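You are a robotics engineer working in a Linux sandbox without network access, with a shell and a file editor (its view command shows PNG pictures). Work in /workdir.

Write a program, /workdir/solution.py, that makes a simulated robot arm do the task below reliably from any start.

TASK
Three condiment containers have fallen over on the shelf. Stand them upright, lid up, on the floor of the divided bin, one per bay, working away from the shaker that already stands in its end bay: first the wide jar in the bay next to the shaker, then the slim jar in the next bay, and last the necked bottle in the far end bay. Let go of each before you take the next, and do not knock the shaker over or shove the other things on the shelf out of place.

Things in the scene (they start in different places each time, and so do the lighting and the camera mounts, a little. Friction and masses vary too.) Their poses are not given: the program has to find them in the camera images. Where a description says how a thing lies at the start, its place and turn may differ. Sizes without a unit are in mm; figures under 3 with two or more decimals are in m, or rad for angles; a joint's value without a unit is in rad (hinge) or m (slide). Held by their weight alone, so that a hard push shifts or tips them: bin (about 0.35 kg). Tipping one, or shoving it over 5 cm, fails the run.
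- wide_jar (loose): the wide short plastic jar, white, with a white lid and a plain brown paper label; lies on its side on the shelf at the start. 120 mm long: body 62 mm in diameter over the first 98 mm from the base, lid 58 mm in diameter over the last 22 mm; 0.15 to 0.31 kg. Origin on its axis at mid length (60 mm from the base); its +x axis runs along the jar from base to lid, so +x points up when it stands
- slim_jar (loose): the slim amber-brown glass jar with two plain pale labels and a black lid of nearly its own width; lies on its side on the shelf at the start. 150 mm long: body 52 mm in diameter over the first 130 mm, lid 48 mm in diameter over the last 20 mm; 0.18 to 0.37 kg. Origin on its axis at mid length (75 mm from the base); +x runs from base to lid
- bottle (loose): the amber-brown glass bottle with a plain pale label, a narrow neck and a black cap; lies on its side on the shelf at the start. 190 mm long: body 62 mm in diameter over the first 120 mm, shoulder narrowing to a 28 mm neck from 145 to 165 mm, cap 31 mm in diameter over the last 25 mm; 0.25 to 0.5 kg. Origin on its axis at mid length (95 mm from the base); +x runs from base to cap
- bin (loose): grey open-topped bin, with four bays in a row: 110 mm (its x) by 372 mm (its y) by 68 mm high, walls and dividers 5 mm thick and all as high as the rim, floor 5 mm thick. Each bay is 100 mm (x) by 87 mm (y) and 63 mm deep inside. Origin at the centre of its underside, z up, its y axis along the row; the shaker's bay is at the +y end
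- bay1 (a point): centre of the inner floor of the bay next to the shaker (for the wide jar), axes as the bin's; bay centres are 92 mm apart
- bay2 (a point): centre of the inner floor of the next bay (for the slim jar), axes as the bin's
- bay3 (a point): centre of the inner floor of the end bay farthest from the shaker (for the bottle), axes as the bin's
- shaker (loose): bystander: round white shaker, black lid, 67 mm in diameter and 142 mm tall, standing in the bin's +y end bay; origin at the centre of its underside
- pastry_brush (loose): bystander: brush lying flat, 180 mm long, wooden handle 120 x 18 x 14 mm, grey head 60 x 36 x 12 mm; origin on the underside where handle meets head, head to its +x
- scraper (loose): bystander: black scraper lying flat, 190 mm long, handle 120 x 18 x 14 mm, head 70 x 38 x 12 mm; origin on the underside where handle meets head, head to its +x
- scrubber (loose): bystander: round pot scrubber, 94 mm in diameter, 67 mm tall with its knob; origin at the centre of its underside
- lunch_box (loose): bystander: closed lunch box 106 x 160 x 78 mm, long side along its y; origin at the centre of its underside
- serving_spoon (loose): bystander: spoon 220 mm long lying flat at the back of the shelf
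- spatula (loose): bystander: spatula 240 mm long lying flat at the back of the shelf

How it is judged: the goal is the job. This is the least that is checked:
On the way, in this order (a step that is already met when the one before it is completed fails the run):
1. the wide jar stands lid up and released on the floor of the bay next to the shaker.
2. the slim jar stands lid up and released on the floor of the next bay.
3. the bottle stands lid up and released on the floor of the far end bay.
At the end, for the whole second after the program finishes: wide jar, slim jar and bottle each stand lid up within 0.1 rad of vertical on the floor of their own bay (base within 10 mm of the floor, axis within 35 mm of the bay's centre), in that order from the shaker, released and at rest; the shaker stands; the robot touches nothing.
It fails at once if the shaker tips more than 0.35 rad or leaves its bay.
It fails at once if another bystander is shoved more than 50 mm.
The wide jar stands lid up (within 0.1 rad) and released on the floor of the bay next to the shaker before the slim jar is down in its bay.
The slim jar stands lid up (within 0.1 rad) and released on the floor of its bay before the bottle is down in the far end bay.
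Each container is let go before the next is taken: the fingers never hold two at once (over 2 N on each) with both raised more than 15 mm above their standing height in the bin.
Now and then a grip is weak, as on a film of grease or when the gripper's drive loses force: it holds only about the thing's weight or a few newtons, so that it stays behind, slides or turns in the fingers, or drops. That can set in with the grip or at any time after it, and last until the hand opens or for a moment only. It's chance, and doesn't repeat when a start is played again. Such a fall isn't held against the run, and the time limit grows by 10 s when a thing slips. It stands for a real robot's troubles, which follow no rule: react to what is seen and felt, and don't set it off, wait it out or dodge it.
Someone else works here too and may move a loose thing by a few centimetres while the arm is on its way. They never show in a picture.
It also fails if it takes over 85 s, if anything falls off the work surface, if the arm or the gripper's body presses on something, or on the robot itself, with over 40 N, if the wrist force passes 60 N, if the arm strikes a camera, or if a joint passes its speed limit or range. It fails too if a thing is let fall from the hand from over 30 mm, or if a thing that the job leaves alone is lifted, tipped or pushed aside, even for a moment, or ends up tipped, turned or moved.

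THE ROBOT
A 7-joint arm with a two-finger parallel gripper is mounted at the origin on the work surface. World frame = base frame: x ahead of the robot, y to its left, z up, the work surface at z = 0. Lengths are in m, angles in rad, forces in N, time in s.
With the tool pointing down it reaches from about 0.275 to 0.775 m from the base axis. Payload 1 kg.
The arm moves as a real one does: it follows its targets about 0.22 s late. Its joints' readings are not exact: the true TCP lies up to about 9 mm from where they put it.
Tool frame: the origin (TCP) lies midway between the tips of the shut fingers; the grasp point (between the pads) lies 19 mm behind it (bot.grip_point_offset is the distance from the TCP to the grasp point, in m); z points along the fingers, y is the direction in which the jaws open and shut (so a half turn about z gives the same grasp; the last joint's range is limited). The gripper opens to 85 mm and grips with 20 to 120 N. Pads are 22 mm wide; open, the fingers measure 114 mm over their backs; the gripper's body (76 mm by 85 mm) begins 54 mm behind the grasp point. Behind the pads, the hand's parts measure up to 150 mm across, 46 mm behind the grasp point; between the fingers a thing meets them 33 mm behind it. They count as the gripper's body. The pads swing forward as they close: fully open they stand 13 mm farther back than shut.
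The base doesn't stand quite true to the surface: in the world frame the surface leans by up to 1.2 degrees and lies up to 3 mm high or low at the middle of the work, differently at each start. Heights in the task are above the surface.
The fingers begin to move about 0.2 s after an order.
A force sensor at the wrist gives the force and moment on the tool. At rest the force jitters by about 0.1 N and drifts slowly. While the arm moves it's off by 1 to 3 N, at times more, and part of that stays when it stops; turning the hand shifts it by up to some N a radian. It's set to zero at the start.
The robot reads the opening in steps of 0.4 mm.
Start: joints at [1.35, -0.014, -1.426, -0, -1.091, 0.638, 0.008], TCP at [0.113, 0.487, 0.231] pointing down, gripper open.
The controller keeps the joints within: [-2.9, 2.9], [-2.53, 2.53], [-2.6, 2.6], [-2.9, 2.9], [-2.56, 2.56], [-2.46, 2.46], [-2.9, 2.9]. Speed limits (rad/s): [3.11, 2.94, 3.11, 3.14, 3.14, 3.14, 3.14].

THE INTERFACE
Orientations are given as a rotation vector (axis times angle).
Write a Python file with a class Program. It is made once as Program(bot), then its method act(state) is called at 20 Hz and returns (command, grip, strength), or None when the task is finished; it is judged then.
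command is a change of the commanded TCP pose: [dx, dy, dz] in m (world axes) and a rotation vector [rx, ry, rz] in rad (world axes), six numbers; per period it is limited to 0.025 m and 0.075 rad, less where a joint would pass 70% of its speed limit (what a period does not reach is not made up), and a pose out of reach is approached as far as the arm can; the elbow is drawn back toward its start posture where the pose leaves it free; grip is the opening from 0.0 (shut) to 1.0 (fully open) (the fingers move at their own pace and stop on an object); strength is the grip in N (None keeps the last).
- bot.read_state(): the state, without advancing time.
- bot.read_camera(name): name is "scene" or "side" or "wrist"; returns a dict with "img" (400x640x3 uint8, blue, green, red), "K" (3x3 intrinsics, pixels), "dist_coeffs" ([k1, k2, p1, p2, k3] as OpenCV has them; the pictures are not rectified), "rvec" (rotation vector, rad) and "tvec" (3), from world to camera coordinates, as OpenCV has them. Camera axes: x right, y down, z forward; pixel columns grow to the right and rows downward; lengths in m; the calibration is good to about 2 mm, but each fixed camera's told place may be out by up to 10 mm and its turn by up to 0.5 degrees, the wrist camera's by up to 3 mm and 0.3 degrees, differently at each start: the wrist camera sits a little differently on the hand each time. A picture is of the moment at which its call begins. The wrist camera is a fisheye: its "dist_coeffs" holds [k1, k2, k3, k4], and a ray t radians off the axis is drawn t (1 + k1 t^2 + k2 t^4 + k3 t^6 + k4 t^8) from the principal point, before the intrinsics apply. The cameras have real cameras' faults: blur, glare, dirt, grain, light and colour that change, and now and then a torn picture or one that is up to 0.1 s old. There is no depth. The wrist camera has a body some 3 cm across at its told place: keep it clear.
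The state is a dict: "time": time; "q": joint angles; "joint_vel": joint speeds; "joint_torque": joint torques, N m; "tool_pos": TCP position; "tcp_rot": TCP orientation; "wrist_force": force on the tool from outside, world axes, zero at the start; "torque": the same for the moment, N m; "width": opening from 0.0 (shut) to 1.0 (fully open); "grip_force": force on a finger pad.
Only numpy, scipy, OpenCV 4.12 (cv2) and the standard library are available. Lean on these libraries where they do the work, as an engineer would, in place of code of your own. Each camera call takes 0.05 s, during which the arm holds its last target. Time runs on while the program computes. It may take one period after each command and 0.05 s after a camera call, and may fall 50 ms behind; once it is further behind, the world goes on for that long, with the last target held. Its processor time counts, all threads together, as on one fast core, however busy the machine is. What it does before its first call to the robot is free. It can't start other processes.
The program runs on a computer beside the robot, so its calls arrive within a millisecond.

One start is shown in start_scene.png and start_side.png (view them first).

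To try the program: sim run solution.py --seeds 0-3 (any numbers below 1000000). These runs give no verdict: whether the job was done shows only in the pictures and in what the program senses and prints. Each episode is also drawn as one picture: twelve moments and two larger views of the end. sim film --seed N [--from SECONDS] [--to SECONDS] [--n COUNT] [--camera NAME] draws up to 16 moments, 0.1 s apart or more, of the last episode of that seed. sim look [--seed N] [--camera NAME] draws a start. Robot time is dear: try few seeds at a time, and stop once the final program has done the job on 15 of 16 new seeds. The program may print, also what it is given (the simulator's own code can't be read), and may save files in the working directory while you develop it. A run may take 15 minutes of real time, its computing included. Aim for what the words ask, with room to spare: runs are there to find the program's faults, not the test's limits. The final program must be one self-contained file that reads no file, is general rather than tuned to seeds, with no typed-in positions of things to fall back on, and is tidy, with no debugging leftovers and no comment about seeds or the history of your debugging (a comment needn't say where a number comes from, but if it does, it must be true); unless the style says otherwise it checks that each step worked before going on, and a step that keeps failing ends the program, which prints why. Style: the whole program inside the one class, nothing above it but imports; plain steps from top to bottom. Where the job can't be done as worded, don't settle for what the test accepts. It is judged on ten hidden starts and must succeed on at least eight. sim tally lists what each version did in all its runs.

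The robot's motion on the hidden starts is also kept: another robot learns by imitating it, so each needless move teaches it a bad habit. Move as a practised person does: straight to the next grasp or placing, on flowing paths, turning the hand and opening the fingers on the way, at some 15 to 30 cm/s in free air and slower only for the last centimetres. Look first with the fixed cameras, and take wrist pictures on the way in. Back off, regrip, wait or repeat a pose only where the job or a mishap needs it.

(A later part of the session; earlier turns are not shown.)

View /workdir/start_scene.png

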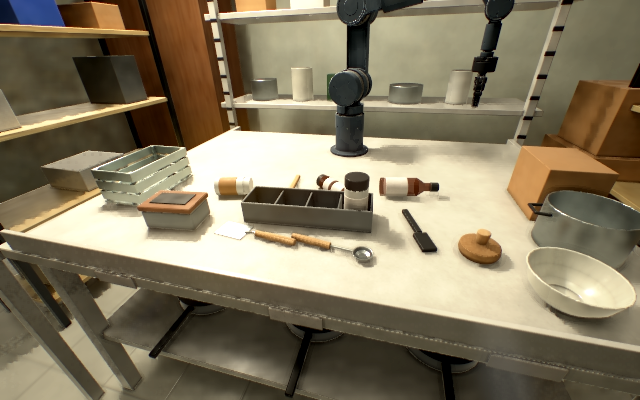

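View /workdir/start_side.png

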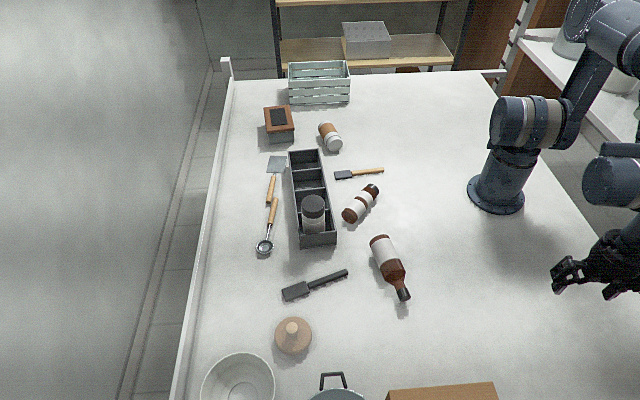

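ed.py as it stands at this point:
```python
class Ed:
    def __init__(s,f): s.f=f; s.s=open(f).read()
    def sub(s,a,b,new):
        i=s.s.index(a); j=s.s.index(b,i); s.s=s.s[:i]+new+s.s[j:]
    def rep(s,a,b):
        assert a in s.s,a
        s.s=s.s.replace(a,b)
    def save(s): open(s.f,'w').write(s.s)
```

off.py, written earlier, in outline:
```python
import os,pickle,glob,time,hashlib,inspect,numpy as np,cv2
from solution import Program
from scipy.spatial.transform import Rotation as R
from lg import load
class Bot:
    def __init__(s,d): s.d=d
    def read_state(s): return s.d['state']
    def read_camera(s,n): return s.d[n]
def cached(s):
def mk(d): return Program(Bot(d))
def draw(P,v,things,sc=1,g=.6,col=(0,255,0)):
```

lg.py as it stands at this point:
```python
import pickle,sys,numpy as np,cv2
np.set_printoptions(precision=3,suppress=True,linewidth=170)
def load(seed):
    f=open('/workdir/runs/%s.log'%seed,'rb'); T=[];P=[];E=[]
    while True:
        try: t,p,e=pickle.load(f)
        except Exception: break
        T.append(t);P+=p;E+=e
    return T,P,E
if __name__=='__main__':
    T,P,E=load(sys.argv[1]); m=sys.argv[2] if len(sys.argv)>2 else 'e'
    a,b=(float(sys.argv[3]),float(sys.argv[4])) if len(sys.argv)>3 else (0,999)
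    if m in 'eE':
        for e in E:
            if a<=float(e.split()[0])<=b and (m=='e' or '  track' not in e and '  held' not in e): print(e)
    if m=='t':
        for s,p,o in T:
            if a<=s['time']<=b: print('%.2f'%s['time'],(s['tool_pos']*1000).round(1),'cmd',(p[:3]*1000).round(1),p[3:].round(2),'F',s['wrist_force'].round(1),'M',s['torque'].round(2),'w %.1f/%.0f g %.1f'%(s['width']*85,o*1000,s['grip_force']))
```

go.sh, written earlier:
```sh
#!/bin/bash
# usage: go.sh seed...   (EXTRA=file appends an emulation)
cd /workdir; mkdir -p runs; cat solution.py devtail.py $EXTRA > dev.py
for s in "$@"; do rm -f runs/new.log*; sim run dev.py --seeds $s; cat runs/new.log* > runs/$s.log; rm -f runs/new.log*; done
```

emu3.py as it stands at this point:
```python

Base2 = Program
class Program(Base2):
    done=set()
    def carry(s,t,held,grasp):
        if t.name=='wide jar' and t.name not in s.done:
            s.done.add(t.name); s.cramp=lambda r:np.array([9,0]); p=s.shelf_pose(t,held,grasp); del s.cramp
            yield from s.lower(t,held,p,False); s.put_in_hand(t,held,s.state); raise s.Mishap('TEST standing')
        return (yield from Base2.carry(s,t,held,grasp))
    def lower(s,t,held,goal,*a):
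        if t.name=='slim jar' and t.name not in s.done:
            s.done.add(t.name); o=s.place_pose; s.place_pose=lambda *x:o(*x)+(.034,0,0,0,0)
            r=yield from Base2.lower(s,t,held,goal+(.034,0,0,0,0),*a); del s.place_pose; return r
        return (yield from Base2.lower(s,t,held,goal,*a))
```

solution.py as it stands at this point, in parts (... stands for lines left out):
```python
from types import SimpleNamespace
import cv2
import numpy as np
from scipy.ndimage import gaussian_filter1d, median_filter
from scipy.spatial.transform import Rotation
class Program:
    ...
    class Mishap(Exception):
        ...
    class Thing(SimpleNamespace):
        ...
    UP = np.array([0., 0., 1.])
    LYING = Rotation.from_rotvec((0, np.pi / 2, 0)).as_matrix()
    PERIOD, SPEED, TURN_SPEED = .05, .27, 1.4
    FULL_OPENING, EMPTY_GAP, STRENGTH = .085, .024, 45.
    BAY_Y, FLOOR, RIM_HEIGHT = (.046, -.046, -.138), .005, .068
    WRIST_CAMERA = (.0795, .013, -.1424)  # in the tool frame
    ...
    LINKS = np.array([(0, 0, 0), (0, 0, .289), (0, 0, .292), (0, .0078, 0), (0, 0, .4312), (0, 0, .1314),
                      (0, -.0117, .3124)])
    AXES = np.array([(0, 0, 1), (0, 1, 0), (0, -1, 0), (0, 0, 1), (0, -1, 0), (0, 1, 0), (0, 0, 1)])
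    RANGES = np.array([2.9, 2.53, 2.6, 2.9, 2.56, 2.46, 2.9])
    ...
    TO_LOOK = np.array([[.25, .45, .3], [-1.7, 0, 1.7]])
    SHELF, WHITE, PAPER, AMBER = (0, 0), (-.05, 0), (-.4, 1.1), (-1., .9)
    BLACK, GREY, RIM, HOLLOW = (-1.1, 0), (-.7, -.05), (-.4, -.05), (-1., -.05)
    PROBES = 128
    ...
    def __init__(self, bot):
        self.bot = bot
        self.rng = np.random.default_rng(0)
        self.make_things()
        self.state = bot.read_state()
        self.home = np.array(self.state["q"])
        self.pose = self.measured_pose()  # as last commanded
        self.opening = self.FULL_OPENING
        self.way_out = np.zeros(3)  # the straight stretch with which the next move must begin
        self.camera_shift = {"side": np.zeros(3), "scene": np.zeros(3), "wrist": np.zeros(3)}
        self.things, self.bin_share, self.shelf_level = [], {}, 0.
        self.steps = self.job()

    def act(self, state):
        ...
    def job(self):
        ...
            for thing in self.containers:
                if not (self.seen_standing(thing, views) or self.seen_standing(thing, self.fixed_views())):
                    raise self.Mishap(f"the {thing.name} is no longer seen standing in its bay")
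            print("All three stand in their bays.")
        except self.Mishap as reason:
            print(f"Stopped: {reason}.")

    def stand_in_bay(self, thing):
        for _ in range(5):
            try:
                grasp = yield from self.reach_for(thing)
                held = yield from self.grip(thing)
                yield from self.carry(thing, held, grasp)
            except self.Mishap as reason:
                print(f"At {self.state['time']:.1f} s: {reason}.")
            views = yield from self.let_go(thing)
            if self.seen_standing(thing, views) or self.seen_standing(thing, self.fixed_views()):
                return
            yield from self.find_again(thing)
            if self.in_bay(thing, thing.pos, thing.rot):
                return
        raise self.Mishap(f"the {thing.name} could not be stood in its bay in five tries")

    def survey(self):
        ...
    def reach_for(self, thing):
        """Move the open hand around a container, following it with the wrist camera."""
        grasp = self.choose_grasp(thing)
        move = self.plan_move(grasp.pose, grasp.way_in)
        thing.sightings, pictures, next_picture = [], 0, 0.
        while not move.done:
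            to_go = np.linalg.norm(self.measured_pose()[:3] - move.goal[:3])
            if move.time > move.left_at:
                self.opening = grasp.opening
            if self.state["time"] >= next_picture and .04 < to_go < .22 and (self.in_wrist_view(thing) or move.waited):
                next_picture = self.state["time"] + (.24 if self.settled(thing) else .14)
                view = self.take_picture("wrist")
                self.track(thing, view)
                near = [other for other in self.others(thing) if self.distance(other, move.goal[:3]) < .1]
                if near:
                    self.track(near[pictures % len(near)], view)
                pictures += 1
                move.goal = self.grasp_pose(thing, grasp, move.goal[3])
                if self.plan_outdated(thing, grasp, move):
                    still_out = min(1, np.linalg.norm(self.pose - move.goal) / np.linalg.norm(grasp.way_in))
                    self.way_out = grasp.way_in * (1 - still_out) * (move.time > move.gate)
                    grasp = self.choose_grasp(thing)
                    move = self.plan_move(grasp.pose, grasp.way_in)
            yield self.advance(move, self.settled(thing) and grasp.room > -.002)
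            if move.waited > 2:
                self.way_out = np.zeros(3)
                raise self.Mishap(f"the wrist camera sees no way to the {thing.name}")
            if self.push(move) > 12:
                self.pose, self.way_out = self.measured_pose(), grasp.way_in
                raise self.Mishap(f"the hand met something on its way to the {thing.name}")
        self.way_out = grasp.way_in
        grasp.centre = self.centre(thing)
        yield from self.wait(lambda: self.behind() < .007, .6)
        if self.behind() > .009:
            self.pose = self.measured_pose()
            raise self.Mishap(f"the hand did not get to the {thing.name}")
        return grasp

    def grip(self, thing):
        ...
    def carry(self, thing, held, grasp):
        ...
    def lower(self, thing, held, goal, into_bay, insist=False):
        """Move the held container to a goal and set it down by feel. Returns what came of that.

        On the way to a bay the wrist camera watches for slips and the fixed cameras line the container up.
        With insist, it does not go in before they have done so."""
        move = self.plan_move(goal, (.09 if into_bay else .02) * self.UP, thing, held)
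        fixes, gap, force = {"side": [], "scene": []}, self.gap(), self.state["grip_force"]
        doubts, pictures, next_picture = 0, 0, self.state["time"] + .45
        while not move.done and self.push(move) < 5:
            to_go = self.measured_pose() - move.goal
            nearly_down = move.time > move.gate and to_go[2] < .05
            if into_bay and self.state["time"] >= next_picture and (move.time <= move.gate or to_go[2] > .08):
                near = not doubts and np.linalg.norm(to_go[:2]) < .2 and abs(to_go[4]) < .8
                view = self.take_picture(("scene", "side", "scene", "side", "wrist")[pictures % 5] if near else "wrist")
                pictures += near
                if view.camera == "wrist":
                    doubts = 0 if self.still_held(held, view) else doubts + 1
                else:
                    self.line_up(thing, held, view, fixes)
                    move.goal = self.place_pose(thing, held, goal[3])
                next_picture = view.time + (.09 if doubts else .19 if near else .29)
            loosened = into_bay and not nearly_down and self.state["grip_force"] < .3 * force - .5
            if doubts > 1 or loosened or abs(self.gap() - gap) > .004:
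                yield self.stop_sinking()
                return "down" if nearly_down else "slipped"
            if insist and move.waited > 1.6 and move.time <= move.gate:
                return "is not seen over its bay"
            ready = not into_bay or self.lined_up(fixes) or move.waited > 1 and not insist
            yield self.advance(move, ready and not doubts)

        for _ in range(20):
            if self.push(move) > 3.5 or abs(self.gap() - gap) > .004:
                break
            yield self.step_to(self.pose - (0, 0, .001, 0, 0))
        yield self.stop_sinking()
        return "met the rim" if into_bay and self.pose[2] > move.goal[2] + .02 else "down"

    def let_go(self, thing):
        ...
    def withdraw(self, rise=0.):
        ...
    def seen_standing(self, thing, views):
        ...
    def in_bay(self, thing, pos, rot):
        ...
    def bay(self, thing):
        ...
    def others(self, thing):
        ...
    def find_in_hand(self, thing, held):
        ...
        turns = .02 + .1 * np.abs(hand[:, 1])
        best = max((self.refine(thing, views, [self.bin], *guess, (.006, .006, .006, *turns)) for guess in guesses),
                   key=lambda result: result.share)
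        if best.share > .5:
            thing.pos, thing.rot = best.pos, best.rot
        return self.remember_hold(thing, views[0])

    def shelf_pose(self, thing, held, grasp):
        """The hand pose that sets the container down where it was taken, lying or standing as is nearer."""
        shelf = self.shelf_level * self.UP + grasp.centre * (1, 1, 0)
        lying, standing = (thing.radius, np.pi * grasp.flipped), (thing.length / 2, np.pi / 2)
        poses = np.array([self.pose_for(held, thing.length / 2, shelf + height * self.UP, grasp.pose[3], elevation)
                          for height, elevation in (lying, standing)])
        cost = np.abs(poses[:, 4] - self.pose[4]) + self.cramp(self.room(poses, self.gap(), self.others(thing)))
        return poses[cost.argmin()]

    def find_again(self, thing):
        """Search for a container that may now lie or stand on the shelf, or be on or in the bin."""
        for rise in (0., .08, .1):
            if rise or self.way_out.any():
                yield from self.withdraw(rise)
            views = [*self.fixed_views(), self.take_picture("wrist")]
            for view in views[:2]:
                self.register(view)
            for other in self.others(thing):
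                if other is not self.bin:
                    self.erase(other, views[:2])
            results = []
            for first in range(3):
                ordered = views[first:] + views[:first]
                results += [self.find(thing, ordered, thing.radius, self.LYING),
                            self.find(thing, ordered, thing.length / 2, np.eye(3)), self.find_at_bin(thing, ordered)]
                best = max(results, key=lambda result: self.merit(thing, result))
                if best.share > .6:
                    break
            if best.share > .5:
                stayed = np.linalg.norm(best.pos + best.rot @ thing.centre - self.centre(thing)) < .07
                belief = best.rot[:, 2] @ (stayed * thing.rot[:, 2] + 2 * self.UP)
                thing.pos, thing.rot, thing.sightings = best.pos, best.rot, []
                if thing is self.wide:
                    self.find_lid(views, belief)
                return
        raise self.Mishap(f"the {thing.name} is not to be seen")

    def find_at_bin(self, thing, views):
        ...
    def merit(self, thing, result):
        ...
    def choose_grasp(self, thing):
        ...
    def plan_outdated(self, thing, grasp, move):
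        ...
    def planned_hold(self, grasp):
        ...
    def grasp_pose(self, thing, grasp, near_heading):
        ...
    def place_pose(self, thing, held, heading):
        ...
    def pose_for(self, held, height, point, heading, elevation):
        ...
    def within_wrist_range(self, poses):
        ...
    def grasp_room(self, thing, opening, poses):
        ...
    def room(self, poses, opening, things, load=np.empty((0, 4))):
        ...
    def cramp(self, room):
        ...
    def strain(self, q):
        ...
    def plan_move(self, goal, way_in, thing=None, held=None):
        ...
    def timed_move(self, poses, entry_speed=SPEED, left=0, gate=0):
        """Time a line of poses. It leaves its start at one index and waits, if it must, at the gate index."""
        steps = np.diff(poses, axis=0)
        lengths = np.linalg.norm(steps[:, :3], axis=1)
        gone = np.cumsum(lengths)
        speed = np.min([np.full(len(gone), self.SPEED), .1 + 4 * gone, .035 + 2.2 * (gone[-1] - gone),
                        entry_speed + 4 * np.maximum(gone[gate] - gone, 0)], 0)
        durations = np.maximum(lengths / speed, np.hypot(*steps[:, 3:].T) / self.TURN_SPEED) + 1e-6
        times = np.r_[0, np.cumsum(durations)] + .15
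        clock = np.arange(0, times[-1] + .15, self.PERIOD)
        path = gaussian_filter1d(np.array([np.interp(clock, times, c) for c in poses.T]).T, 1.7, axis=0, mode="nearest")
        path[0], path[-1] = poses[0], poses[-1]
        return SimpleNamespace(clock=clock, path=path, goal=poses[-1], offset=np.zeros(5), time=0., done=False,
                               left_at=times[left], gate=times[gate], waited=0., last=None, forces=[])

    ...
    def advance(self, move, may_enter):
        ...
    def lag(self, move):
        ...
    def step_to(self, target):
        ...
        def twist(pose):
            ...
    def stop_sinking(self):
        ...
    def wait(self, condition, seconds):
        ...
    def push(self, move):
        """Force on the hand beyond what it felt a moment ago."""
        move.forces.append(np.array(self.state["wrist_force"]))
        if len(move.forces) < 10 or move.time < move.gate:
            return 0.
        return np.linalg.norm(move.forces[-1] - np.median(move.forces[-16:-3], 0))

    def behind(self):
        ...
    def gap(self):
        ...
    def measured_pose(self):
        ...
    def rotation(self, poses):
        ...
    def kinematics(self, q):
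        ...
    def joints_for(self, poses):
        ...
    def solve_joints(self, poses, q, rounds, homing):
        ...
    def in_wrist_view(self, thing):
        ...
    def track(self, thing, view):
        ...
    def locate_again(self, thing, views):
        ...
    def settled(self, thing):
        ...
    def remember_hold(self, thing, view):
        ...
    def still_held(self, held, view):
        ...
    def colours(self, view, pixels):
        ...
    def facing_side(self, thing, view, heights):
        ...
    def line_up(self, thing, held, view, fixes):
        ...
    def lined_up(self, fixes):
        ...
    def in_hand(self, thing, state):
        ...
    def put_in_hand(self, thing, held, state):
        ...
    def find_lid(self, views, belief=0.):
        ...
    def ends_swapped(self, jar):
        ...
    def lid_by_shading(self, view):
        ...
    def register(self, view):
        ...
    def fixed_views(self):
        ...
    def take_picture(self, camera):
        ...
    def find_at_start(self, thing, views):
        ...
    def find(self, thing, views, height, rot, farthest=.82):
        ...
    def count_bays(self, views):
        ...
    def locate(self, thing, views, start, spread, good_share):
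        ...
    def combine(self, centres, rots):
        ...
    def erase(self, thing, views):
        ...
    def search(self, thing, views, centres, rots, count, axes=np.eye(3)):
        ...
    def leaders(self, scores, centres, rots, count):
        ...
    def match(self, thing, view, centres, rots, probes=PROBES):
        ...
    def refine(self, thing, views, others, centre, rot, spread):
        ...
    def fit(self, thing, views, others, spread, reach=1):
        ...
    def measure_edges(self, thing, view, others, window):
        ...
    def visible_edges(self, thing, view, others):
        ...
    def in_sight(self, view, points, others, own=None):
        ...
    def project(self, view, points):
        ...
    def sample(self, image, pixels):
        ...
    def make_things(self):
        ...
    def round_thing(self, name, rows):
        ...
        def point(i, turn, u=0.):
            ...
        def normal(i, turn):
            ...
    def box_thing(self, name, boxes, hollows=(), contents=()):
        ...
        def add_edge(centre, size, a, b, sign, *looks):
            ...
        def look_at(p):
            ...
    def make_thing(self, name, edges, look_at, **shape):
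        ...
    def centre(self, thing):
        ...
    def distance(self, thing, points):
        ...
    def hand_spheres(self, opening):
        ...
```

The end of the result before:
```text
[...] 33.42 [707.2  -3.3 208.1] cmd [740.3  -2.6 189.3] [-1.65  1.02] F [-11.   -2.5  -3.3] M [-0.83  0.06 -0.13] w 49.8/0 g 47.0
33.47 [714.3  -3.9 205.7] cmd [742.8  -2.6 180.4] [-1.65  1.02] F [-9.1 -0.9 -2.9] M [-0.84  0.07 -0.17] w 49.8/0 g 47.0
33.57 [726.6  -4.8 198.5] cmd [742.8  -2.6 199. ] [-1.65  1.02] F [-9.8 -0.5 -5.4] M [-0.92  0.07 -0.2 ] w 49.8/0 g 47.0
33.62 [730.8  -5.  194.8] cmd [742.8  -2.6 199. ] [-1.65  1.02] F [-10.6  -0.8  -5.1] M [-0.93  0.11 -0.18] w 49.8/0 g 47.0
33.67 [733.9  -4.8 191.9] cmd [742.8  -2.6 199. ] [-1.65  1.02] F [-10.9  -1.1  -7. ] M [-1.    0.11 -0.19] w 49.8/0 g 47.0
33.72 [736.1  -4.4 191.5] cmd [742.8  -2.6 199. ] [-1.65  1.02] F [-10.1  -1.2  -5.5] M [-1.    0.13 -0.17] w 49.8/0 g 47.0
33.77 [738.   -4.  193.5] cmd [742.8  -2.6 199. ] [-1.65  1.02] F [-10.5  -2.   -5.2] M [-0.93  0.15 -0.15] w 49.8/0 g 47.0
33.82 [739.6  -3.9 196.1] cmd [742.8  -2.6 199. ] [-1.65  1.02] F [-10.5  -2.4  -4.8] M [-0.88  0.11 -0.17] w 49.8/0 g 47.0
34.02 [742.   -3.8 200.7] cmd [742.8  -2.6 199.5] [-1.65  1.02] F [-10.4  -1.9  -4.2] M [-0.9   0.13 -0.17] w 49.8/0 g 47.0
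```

```bash
cd /workdir && export OMP_NUM_THREADS=1 OPENBLAS_NUM_THREADS=1 && cat > e12.py <<'E'
from ed import Ed
e=Ed('solution.py')
e.rep('''        return poses[cost.argmin()]
''','''        return poses[(cost + self.strain(self.joints_for(poses))).argmin()]
''')
e.rep('''                self.pose, self.way_out = self.measured_pose(), grasp.way_in
''','''                self.way_out = grasp.way_in
                yield self.step_to(self.measured_pose())
''')
e.rep('''            self.pose = self.measured_pose()
            raise self.Mishap(f"the hand did not get''','''            raise self.Mishap(f"the hand did not get''')
e.rep('''                yield from self.withdraw(rise)
''','''                yield from self.withdraw(rise)
            yield from self.catch_up()
''')
e.rep('''    def shelf_pose(self''','''    def catch_up(self):
        """If the controller has dropped part of a move, go on from where the hand is, with its jaws level again."""
        yield from self.wait(lambda: self.behind() < .004, .5)
        if self.behind() >= .004:
            self.pose = self.measured_pose()
            turn = Rotation.from_matrix(self.rotation(self.pose)) * Rotation.from_rotvec(self.state["tcp_rot"]).inv()
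            yield np.r_[0, 0, 0, turn.as_rotvec()], self.opening / self.FULL_OPENING, self.STRENGTH

    def shelf_pose(self''')
e.rep('''        """Force on the hand beyond what it felt a moment ago."""
        move.forces.append(np.array(self.state["wrist_force"]))
        if len(move.forces) < 10 or move.time < move.gate:
            return 0.
        return np.linalg.norm(move.forces[-1] - np.median(move.forces[-16:-3], 0))
''','''        """Force on the hand past the gate, beyond what it felt a moment ago and what slowing down explains."""
        move.forces.append(np.array(self.state["wrist_force"]))
        if len(move.forces) < 10 or move.time < move.gate:
            return 0.
        slowing = 4 * (move.time < move.gate + .4)
        return np.linalg.norm(move.forces[-1] - np.median(move.forces[-12:-3], 0)) - slowing
''')
e.save()
E
python e12.py; cat > pushes.py <<'E'
from off import *
import sys
for sd in sys.argv[1:]:
    T,pics,E=load(sd); t=np.array([x[0]['time'] for x in T]); F=np.array([x[0]['wrist_force'] for x in T]); z=np.array([x[0]['tool_pos'][2] for x in T])
    for o in [float(e.split()[0]) for e in E if ' OPEN' in e]:
        i=np.argmin(abs(t-o)); p=[np.linalg.norm(F[k]-np.median(F[k-11:k-2],0)) for k in range(i-32,i+3)]
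        print(sd,' '.join('%.0f'%x for x in p))
E
python pushes.py 15 17 18 19 20 21 22
```

```text
15 3 2 1 2 2 1 1 3 1 0 1 2 1 0 1 1 1 0 1 1 1 2 2 0 1 2 1 1 1 1 1 38 32 29 20
15 3 1 3 2 3 3 2 1 1 1 1 1 1 1 1 1 2 1 1 1 2 2 1 0 1 1 0 1 0 1 1 6 11 11 11
15 1 1 0 0 0 0 0 1 1 1 1 0 1 0 0 1 2 1 1 1 1 1 1 1 1 1 1 1 1 0 1 5 18 17 17
17 1 0 0 0 1 0 0 1 1 2 1 1 1 1 1 1 1 1 1 1 1 1 1 1 1 1 0 0 1 1 1 18 24 24 24
17 1 2 2 2 1 1 4 3 1 1 2 1 1 1 2 3 2 2 3 1 0 0 2 5 2 1 1 1 1 1 0 27 28 29 29
17 3 3 2 2 3 2 1 2 1 2 1 1 1 1 2 3 2 3 2 1 1 1 2 2 1 2 1 0 1 1 1 15 19 18 19
18 2 2 3 2 1 1 1 1 3 1 2 1 1 1 1 1 1 1 1 1 1 1 1 1 1 1 0 1 1 1 1 22 21 22 15
18 3 2 3 4 2 3 2 3 2 1 1 1 1 1 1 1 1 2 1 1 1 0 1 0 1 1 0 1 2 1 1 21 23 24 23
18 3 1 1 1 1 1 1 2 2 2 1 2 2 1 1 1 2 1 0 1 1 1 1 1 1 1 1 0 1 1 1 19 21 21 21
19 2 3 1 2 2 2 2 2 2 1 1 2 1 2 1 1 1 1 1 1 1 1 1 1 1 1 1 1 1 1 1 15 25 24 23
19 3 2 1 2 1 2 2 2 2 0 1 2 2 1 1 2 2 1 1 2 1 1 1 1 1 1 0 1 0 0 1 11 17 17 17
19 2 2 1 1 1 1 2 1 1 2 1 1 0 1 1 1 1 2 1 1 1 1 1 1 1 1 1 0 1 1 3 17 18 19 18
20 4 3 3 3 4 4 2 1 2 1 1 1 1 1 1 2 1 2 2 2 1 1 1 0 1 1 1 1 1 1 1 4 24 23 23
20 4 3 1 4 4 5 3 3 2 1 1 1 1 1 2 1 0 0 1 1 1 1 1 0 1 1 1 1 1 1 1 21 25 24 21
20 2 3 2 2 3 2 1 2 2 2 1 1 1 2 2 2 1 1 1 0 1 1 0 1 1 1 1 1 0 1 1 26 24 24 24
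21 3 1 1 3 3 2 2 2 2 2 2 1 1 1 1 1 1 1 1 1 1 1 1 1 1 1 1 1 1 1 1 5 6 8 9
21 2 1 3 1 2 3 2 1 2 1 1 1 1 1 2 2 2 2 2 1 1 2 1 1 0 1 1 1 1 1 1 19 23 21 19
21 2 2 2 2 2 1 1 1 1 1 1 2 1 0 1 2 1 1 1 1 1 1 1 1 1 1 1 0 1 1 1 20 23 23 23
22 1 2 1 1 2 2 2 2 1 1 1 1 2 2 1 2 1 1 0 2 1 0 0 1 1 1 0 0 0 1 1 9 21 21 20
22 1 2 3 3 1 2 2 3 3 4 1 2 2 1 1 1 2 2 1 1 1 1 1 1 1 1 1 0 0 1 0 6 16 15 14
22 2 1 3 3 2 2 2 2 0 2 2 1 2 1 1 1 1 1 1 1 1 1 1 0 1 1 1 1 1 1 1 26 23 22 22
```

```bash
cd /workdir && export OMP_NUM_THREADS=1 OPENBLAS_NUM_THREADS=1 && cat > e13.py <<'E'
from ed import Ed
e=Ed('solution.py')
e.rep('while not move.done and self.push(move) < 5:','while not move.done and self.push(move) < 6.5:')
e.rep('.035 + 2.2 * (gone[-1] - gone)','.028 + 2 * (gone[-1] - gone)')
e.save()
E
python e13.py; sed -n 1,60p solution.py; sed -n 745,900p solution.py; cat > emu4.py <<'E'

Base2 = Program
class Program(Base2):
    done=set()
    def carry(s,t,held,grasp):
        if t.name=='bottle' and t.name not in s.done:
            s.done.add(t.name); s.cramp=lambda r:np.array([99,0]); p=s.shelf_pose(t,held,grasp); del s.cramp
            yield from s.lower(t,held,p,False); s.put_in_hand(t,held,s.state); raise s.Mishap('TEST standing')
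        if t.name=='wide jar' and t.name not in s.done:
            s.done.add(t.name); s.cramp=lambda r:np.array([0,99]); p=s.shelf_pose(t,held,grasp); del s.cramp
            yield from s.lower(t,held,p,False); s.put_in_hand(t,held,s.state); raise s.Mishap('TEST lying')
        return (yield from Base2.carry(s,t,held,grasp))
    def lower(s,t,held,goal,*a):
        if t.name=='slim jar' and t.name not in s.done:
            s.done.add(t.name); o=s.place_pose; s.place_pose=lambda *x:o(*x)+(.034,0,0,0,0)
            r=yield from Base2.lower(s,t,held,goal+(.034,0,0,0,0),*a); del s.place_pose; return r
        return (yield from Base2.lower(s,t,held,goal,*a))
E
EXTRA=emu4.py ./go.sh 24; python lg.py 24 E | cut -c1-170
```

```text
from types import SimpleNamespace

import cv2
import numpy as np
from scipy.ndimage import gaussian_filter1d, median_filter
from scipy.spatial.transform import Rotation


class Program:
    """Stands three fallen containers in the bays of the bin.

    A container is taken across its body with the hand leaning toward its lid, so that a quarter turn about the
    jaws stands it up with the hand still above the bin. The jaws stay level throughout, so a hand pose is
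    (x, y, z, heading, lean). Things are found by matching models of their shapes to the pictures; a container's
    model has its origin on the base and z toward the lid. Steps are generators that yield one command per period.
    """

    class Mishap(Exception):
        """A step did not work."""

    class Thing(SimpleNamespace):
        """A thing's shape, looks and latest pose. Equal to itself only."""
        __eq__ = object.__eq__

    UP = np.array([0., 0., 1.])
    LYING = Rotation.from_rotvec((0, np.pi / 2, 0)).as_matrix()
    PERIOD, SPEED, TURN_SPEED = .05, .27, 1.4
    FULL_OPENING, EMPTY_GAP, STRENGTH = .085, .024, 45.
    BAY_Y, FLOOR, RIM_HEIGHT = (.046, -.046, -.138), .005, .068
    WRIST_CAMERA = (.0795, .013, -.1424)  # in the tool frame

    # The arm: each joint's offset from the one before, its axis and its range.
    LINKS = np.array([(0, 0, 0), (0, 0, .289), (0, 0, .292), (0, .0078, 0), (0, 0, .4312), (0, 0, .1314),
                      (0, -.0117, .3124)])
    AXES = np.array([(0, 0, 1), (0, 1, 0), (0, -1, 0), (0, 0, 1), (0, -1, 0), (0, 1, 0), (0, 0, 1)])
    RANGES = np.array([2.9, 2.53, 2.6, 2.9, 2.56, 2.46, 2.9])

    # A "look" is (log brightness, redness) relative to the shelf.
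    TO_LOOK = np.array([[.25, .45, .3], [-1.7, 0, 1.7]])
    SHELF, WHITE, PAPER, AMBER = (0, 0), (-.05, 0), (-.4, 1.1), (-1., .9)
    BLACK, GREY, RIM, HOLLOW = (-1.1, 0), (-.7, -.05), (-.4, -.05), (-1., -.05)
    PROBES = 128

    # ------------------------------------------------------------------ the job

    def __init__(self, bot):
        self.bot = bot
        self.rng = np.random.default_rng(0)
        self.make_things()
        self.state = bot.read_state()
        self.home = np.array(self.state["q"])
        self.pose = self.measured_pose()  # as last commanded
        self.opening = self.FULL_OPENING
        self.way_out = np.zeros(3)  # the straight stretch with which the next move must begin
        self.camera_shift = {"side": np.zeros(3), "scene": np.zeros(3), "wrist": np.zeros(3)}
        self.things, self.bin_share, self.shelf_level = [], {}, 0.
        self.steps = self.job()

    def act(self, state):
        self.state = state
    def lid_by_shading(self, view):
        """Positive if the wide jar's white lid is at the end where it is thought to be.

        A cylinder's shading is the same all along its axis, so it goes on far past the label at the lid end only."""
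        jar = self.wide
        beyond = np.array([[.037, .039, .041], [.048, .050, .051], [.060, .063, .066], [.068, .070, .072]])
        points = self.facing_side(jar, view, .044 + np.array([beyond, -beyond]).ravel())
        if self.in_sight(view, points.reshape(-1, 3), self.others(jar)).mean() < .9:
            return 0.
        seen = np.log(self.sample(view.image, self.project(view, points)).reshape(9, 2, 4, 3, 3).mean(3))
        at_lid, at_base = np.abs(seen[:, :, 1:] - seen[:, :, :1]).mean((0, 2, 3))
        return (at_base - at_lid) / (at_base + at_lid + .02)

    def register(self, view):
        """Shift a fixed camera so that it sees the bin where that is known to be, or follow a bin that was moved."""
        usual = self.bin_share.get(view.camera)
        seen = self.locate(self.bin, [view], self.bin, (.01, .01, .005, .003, .003, .03), .8 * (usual or 0))
        if seen.share < .7 * self.bin_share.setdefault(view.camera, seen.share):
            return False
        shift = self.bin.pos - seen.pos
        if usual and np.linalg.norm(shift) > .015:
            self.bin.pos, self.bin.rot, self.bin.sightings = seen.pos, seen.rot, []
        else:
            self.camera_shift[view.camera] += shift
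            view.eye += shift
            self.bin.rot = Rotation.from_matrix([self.bin.rot, seen.rot]).mean().as_matrix()
        return True

    # ------------------------------------------------------------------ finding things in pictures

    def fixed_views(self):
        return [self.take_picture("side"), self.take_picture("scene")]

    def take_picture(self, camera):
        state = self.bot.read_state()
        shot = self.bot.read_camera(camera)
        rot = Rotation.from_rotvec(shot["rvec"]).as_matrix()
        image = cv2.GaussianBlur(np.float32(shot["img"]), (0, 0), .7)
        image += 3 + .1 * np.percentile(image[100:300:8, 160:480:8], 75)
        looks = cv2.GaussianBlur(cv2.transform(cv2.log(image), self.TO_LOOK), (0, 0), 1.5 if camera == "wrist" else .7)
        hand = self.hand_spheres(self.FULL_OPENING * min(state["width"], 1))[:-1]
        hand[:, :3] = Rotation.from_rotvec(state["tcp_rot"]).apply(hand[:, :3]) + state["tool_pos"]
        joints = self.kinematics(np.array([state["q"]]))[0][0]
        arm = np.linspace(joints[:5], joints[1:6], 5).reshape(-1, 3)
        hand = np.r_[hand, np.c_[arm, np.full(len(arm), .06)]]
        return SimpleNamespace(camera=camera, time=state["time"], state=state, image=image, looks=looks, hand=hand,
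                               K=np.array(shot["K"]), lens=np.array(shot["dist_coeffs"]), rot=rot,
                               eye=self.camera_shift[camera] - rot.T @ np.array(shot["tvec"]))

    def find_at_start(self, thing, views):
        """Give a thing its best pose on the shelf. Returns the share of its edges that were found."""
        views = views if thing in (self.bin, self.wide) else views[:1]
        if thing in self.containers:
            found = self.find(thing, views, thing.radius, self.LYING)
        elif thing in (self.brush, self.scraper):  # the spoon and the spatula behind the bin look much like them
            found = self.find(thing, views, thing.centre[2], np.eye(3), farthest=self.bin.pos[0])
        else:
            found = self.find(thing, views, thing.centre[2], np.eye(3))
        thing.pos, thing.rot = found.pos, found.rot
        return (self.count_bays(views) if thing is self.bin else found).share

    def find(self, thing, views, height, rot, farthest=.82):
        """Search the whole work area for a thing that rests with its centre at a height."""
        step = max(.014, thing.reach / 9)
        grid = np.mgrid[.2:farthest:step, -.52:.52:step, height:height + 1][..., 0].transpose(1, 2, 0)
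        seen = self.sample(cv2.blur(views[0].looks, (3, 3)), self.project(views[0], grid))
        seen -= median_filter(seen, (15, 15, 1), mode="nearest")
        salience = seen @ np.float32((-.3, 1) if thing.looks[..., 1].std() > .03 else (-1, 0))
        salience = cv2.dilate(salience, cv2.getStructuringElement(cv2.MORPH_ELLIPSE, (5, 5)))
        grid = grid[salience >= np.percentile(salience, 78)]
        turns = 1 if thing.boxes is None and abs(rot[2, 2]) > .99 else 20 if thing.reach < .15 else 32
        rots = Rotation.from_rotvec(np.arange(turns)[:, None] * 2 * np.pi / turns * self.UP).as_matrix() @ rot
        return max((self.refine(thing, views, self.others(thing), *guess, (.01, .01, .004, .005, .005, .15))
                    for guess in self.search(thing, views, *self.combine(grid, rots), 5)), key=lambda r: r.score)

    def count_bays(self, views):
        """The bays look alike, so try the bin at other places along its row and the other way round."""
        bin_, spread = self.bin, (.012, .012, .004, .005, .005, .05)
        for shifts in ((0, -.092, -.046, .046, .092), (0, -.023, .023)):
            best = max((self.refine(bin_, views, self.things, centre, bin_.rot, spread)
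                        for centre in self.centre(bin_) + np.outer(shifts, bin_.rot[:, 1])), key=lambda r: r.share)
            bin_.pos, bin_.rot = best.pos, best.rot
        turned = self.refine(bin_, views, self.things, self.centre(bin_), bin_.rot * (-1, -1, 1), spread)
        best = max(best, turned, key=lambda result: result.score + result.share)
        bin_.pos, bin_.rot = best.pos, best.rot
        for view in views:
            self.register(view)
        return best

    def locate(self, thing, views, start, spread, good_share):
        """Fit a thing from a start pose, and search the surroundings if that fit is not good."""
        centre, others = start.pos + start.rot @ thing.centre, self.others(thing)
        results = [self.refine(thing, views, others, centre, start.rot, spread)]
        if results[0].share < good_share:
            grid = centre + np.mgrid[-.06:.061:.012, -.06:.061:.012, 0:1].reshape(3, -1).T
            rots = Rotation.from_rotvec(np.linspace(-.04, .04, 7)[:, None] / thing.reach * self.UP).as_matrix()
            results += [self.refine(thing, views, others, *guess, spread)
                        for guess in self.search(thing, views, *self.combine(grid, rots @ start.rot), 2)]
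        return max(results, key=lambda result: result.share + .5 * result.score + .1 * (result is results[0]))

    def combine(self, centres, rots):
        """Every centre with every rotation."""
        return np.repeat(centres, len(rots), 0), np.tile(rots, (len(centres), 1, 1))

    def erase(self, thing, views):
        """Paint a found thing over with shelf, so that it can't be taken for another."""
        for view in views:
            hull = cv2.convexHull(np.int32(np.round(self.project(view, thing.edges[0] @ thing.rot.T + thing.pos))))
            around = self.sample(view.looks, hull.mean(0) + 1.4 * (hull - hull.mean(0)))[:, 0]
            shelf = float(np.percentile(around[:, 0], 65)), float(np.median(around[:, 1]))
            cv2.fillConvexPoly(view.looks, hull, shelf)
            cv2.polylines(view.looks, [hull], True, shelf, 2)

    def search(self, thing, views, centres, rots, count, axes=np.eye(3)):
        """The few best distinct (centre, rot) near the given ones, shifted along two axes and turned about a third."""
        scores, tries = self.match(thing, views[0], centres, rots, self.PROBES // 2), 20
        for scale, keep in ((1, 6 * count), (.6, 3 * count), (.35, 2 * count)):
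            best = np.repeat(self.leaders(scores, centres, rots, keep), tries)
            jitter = self.rng.normal(size=(len(best), 3)) * (.007, .007, .012 / thing.reach) * scale
            jitter[::tries] = 0
            centres = centres[best] + jitter[:, :2] @ axes[:2]
            rots = Rotation.from_rotvec(jitter[:, 2:] * axes[2]).as_matrix() @ rots[best]
            scores = np.average([self.match(thing, view, centres, rots) for view in views], 0,
                                (2, 1, 1)[:len(views)])
            best = scores.reshape(-1, tries).argmax(1) + np.arange(0, len(scores), tries)
            scores, centres, rots = scores[best], centres[best], rots[best]
        return [(centres[i], rots[i]) for i in self.leaders(scores, centres, rots, count)
                if scores[i] > scores.max() - .12]

    def leaders(self, scores, centres, rots, count):
        """Indices of the best poses that differ from each other."""
        scores, found = scores.copy(), []
        while len(found) < count and scores.max() > -1:
            i = scores.argmax()
            found.append(i)
            near = np.flatnonzero(((centres - centres[i]) ** 2).sum(1) < .02 ** 2)
            scores[near[np.einsum("mij,ij->m", rots[near], rots[i]) > 2.85]] = -1
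        return np.array(found)

    def match(self, thing, view, centres, rots, probes=PROBES):
        """Correlation of the picture with the thing's looks, for many poses at once."""
        centres, rots = np.float32(centres), np.float32(rots)
        eye = np.einsum("mi,mij->mj", np.float32(view.eye) - centres, rots)
        template = (eye @ np.float32(self.directions.T)).argmax(1)
        points = thing.spots[template, :probes] @ rots.transpose(0, 2, 1).copy() + centres[:, None]
        pixels = self.project(view, points)
        seen = np.concatenate([self.sample(view.looks, pixels[i:i + 30000]) for i in range(0, len(pixels), 30000)])
        seen -= np.full((1, probes), 1 / probes, np.float32) @ seen
        seen, model = seen.reshape(len(seen), -1), thing.looks[template, :probes].reshape(len(seen), -1)
        joint, power, own = (np.einsum("ij,ij->i", a, b) for a, b in ((seen, model), (seen, seen), (model, model)))
        return joint / np.sqrt((power + .02 * probes) * (own + 1e-6))

    def refine(self, thing, views, others, centre, rot, spread):
        """Fit a guessed pose to each view in turn, ending with the first, and score it by edges and looks."""
        trial = self.Thing(**vars(thing))
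        trial.pos, trial.rot = centre - rot @ thing.centre, rot
seed 24: ran (43.28 s, 1.88 s of it while the program computed)
  peaks (forces smoothed over 0.04 s; joint_speed as a share of its limit): {'wrist_N': 39.53, 'joint_speed': 0.45}; upsets: ['wide_jar was moved 35 mm at 3.2 s']
  printed:
    At 6.9 s: TEST lying.
    At 23.5 s: the slim jar met the rim.
    At 32.5 s: TEST standing.
    All three stand in their bays.
seed 24 drawn, picture: /workdir/pics/film_60_24.png
1 run
0.00 GRASP wide jar B 0.65 0.086 open 0.085 room 0.032 [ 0.528 -0.049  0.015 -0.475 -0.65 ] place -1.558 cpu 0.024
0.00 MOVE [ 0.528 -0.049  0.015 -0.475 -0.65 ] T 3.85 gate 2.709 top 0.231 cpu 0.012
4.97 CLOSE
5.37 GRIPPED 0.06 48.312 [68.4 -0.  34.1] [-0.792 -0.    -0.611]
5.37 MOVE [ 0.5   -0.06   0.016 -0.475 -0.657] T 1.2 gate 0.628 top 0.045 cpu 0.024
6.87 OPEN [ 0.502 -0.06   0.018 -0.474 -0.661] [ 0.5   -0.06   0.018 -0.475 -0.657]
7.17 NOTUP wide jar off [-148.  -165.9   30.3] [-0.89   0.457 -0.004] shift [ -0.   3.   1.  11. -10.   4.]
7.17 NOTUP wide jar off [-148.  -165.9   30.3] [-0.89   0.457 -0.004] shift [ -0.   3.   1.  11. -10.   4.]
8.57 FOUND wide jar [ 0.566 -0.095  0.03 ] [-0.881  0.474 -0.   ] [(1.41, 0.77), (1.35, 0.63), (1.26, 0.61), (1.22, 0.6), (1.19, 0.7), (0.76, 0.26)]
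8.57 GRASP wide jar B 0.55 0.091 open 0.085 room 0.033 [ 0.494 -0.057  0.014 -0.493 -0.55 ] place -2.156 cpu 0.02
8.57 MOVE [ 0.494 -0.057  0.014 -0.493 -0.55 ] T 1.4 gate 0.244 top 0.076 cpu 0.016
10.56 CLOSE
10.96 GRIPPED 0.06 47.932 [77.6 -0.  30.1] [-0.848 -0.    -0.53 ]
10.96 MOVE [ 0.723  0.087  0.085 -2.156  1.012] T 3.55 gate 2.128 top 0.186 cpu 0.016
14.96 OPEN [ 0.723  0.089  0.092 -2.156  1.015] [ 0.723  0.087  0.092 -2.156  1.012]
15.26 STAND wide jar off [1.7 0.6 1.9] [ 0.01  -0.001  1.   ] shift [ -1.   7.   4.  13. -10.   7.]
15.26 GRASP slim jar B 0.55 0.1 open 0.08 room 0.029 [ 0.493  0.339  0.012  0.308 -0.551] place -1.558 cpu 0.028
15.26 MOVE [ 0.493  0.339  0.012  0.308 -0.551] T 4.0 gate 2.856 top 0.168 cpu 0.016
19.41 CLOSE
19.86 GRIPPED 0.05 47.376 [85.5 -0.  34. ] [-0.858 -0.    -0.513]
19.86 MOVE [ 0.749 -0.003  0.095 -1.558  1.032] T 4.15 gate 2.682 top 0.266 cpu 0.02
23.71 INHAND [85.5 -0.  34. ] [-0.858 -0.    -0.513] -> [87.4 -0.  36.4] [-0.884 -0.    -0.467] [0.72, 0.72, 0.4, 0.36, 0.72, 0.29]
23.71 MOVE [ 0.714 -0.007  0.096 -1.558  1.085] T 2.0 gate 0.53 top 0.187 cpu 0.02
26.21 OPEN [ 7.120e-01  1.000e-03  9.800e-02 -1.558e+00  1.086e+00] [ 0.713  0.     0.099 -1.558  1.085]
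26.51 STAND slim jar off [-0.4  3.   1.9] [-0.005 -0.052  0.999] shift [-3. 16.  2.  8. -0.  1.]
26.51 GRASP bottle B 0.55 0.104 open 0.085 room 0.013 [ 0.4   -0.275 -0.    -1.806 -0.549] place -1.557 cpu 0.028
26.51 MOVE [ 0.4   -0.275 -0.    -1.806 -0.549] T 3.1 gate 1.961 top 0.126 cpu 0.024
29.66 CLOSE
30.06 GRIPPED 0.06 47.262 [89.9 -0.  35. ] [-0.854 -0.    -0.52 ]
30.06 MOVE [ 0.409 -0.264  0.085 -1.806  1.024] T 2.15 gate 1.578 top 0.114 cpu 0.028
32.46 OPEN [ 0.409 -0.263  0.087 -1.804  1.024] [ 0.409 -0.264  0.087 -1.806  1.024]
32.76 NOTUP bottle off [-312.5 -174.4   -7.4] [-0.001  0.     1.   ] shift [-3. 17.  2.  8. -1.  1.]
32.76 NOTUP bottle off [-312.5 -174.4   -7.4] [-0.001  0.     1.   ] shift [-3. 17.  2.  8. -1.  1.]
34.16 FOUND bottle [ 0.404 -0.276 -0.008] [-0.002  0.001  1.   ] [(1.45, 0.76), (1.44, 0.75), (1.4, 0.72), (1.16, 0.79), (1.16, 0.63), (0.58, 0.21)]
34.16 GRASP bottle B 0.6 0.104 open 0.085 room 0.031 [ 0.404 -0.261  0.085 -1.571  0.97 ] place -1.556 cpu 0.1
34.16 MOVE [ 0.404 -0.261  0.085 -1.571  0.97 ] T 1.5 gate 0.36 top 0.127 cpu 0.016
36.38 CLOSE
36.77 GRIPPED 0.06 52.602 [84.4 -0.  33.2] [-0.832  0.    -0.554]
36.77 MOVE [ 0.714 -0.081  0.089 -1.556  0.984] T 3.25 gate 1.821 top 0.185 cpu 0.02
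40.27 OPEN [ 0.712 -0.093  0.101 -1.555  0.983] [ 0.712 -0.093  0.102 -1.556  0.984]
40.58 STAND bottle off [2.  3.  0.7] [-0.019 -0.036  0.999] shift [ -5.   5.  12.   9. -13.  12.]
41.88 STAND wide jar off [1.2 1.  1.9] [-0.029 -0.007  1.   ] shift [ -5.   5.  12.   9. -13.  12.]
41.88 STAND slim jar off [3.1 6.  2.7] [-0.05  -0.034  0.998] shift [ -5.   5.  12.   9. -13.  12.]
41.88 STAND bottle off [3.  3.6 0.6] [-0.027 -0.029  0.999] shift [ -5.   5.  12.   9. -13.  12.]
```

```bash
cd /workdir && export OMP_NUM_THREADS=1 OPENBLAS_NUM_THREADS=1 && cat > e14.py <<'E'
from ed import Ed
e=Ed('solution.py')
e.rep('BAY_Y, FLOOR, RIM_HEIGHT = (.046, -.046, -.138), .005, .068',"BAY_Y, FLOOR = (.046, -.046, -.138), .005  # in the bin's frame")
e.rep('''    PROBES = 128
''','''    PROBES = 128  # points in a template
''')
e.rep('''            scores = np.average([self.match(thing, view, centres, rots) for view in views], 0,
                                (2, 1, 1)[:len(views)])
''','''            scores = np.average([self.match(thing, view, centres, rots) for view in views], 0, (2, 1, 1)[:len(views)])
''')
e.rep('''    def take_picture(self, camera):
''','''    def take_picture(self, camera):
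        """A picture with its looks, its camera and the spheres of the robot that may hide things in it."""
''')
e.rep('''    def stand_in_bay(self, thing):
''','''    def stand_in_bay(self, thing):
        """Pick a container up and stand it in its bay. After a mishap, find it again and start over."""
''')
e.save()
E
python e14.py; python - <<'E'
import re
s=open('/workdir/solution.py').read()
for n in re.findall(r'def (\w+)',s)+re.findall(r'\b([A-Z_]{2,})\b',s):
    if len(re.findall(r'\b'+n+r'\b',s))<2: print('unused',n)
print(max(map(len,s.splitlines())),len(s.splitlines()))
E
sim run solution.py --seeds 100-103
```

```text
unused __init__
unused act
unused ZY
unused TCP
unused MORPH_ELLIPSE
unused INTER_LINEAR
unused BORDER_REPLICATE
120 1144
seed 100: ran (30.49 s, 1.29 s of it while the program computed)
  peaks (forces smoothed over 0.04 s; joint_speed as a share of its limit): {'wrist_N': 22.29, 'joint_speed': 0.52}
  printed:
    All three stand in their bays.
seed 101: ran (31.98 s, 1.18 s of it while the program computed)
  peaks (forces smoothed over 0.04 s; joint_speed as a share of its limit): {'wrist_N': 20.95, 'joint_speed': 0.5}
  printed:
    At 8.5 s: the wide jar slipped.
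    All three stand in their bays.
seed 102: ran (32.92 s, 1.02 s of it while the program computed)
  peaks (forces smoothed over 0.04 s; joint_speed as a share of its limit): {'wrist_N': 14.28, 'joint_speed': 0.47}; upsets: ['wide_jar was moved 26 mm at 4.2 s']
  printed:
    All three stand in their bays.
seed 103: ran (30.96 s, 0.96 s of it while the program computed)
  peaks (forces smoothed over 0.04 s; joint_speed as a share of its limit): {'wrist_N': 30.3, 'joint_speed': 0.51}; upsets: ['wide_jar was moved 18 mm at 3.7 s']
  printed:
    All three stand in their bays.
seed 100 drawn, picture: /workdir/pics/film_64_100.png
seed 101 drawn, picture: /workdir/pics/film_64_101.png
seed 102 drawn, picture: /workdir/pics/film_64_102.png
seed 103 drawn, picture: /workdir/pics/film_64_103.png
4 run
```

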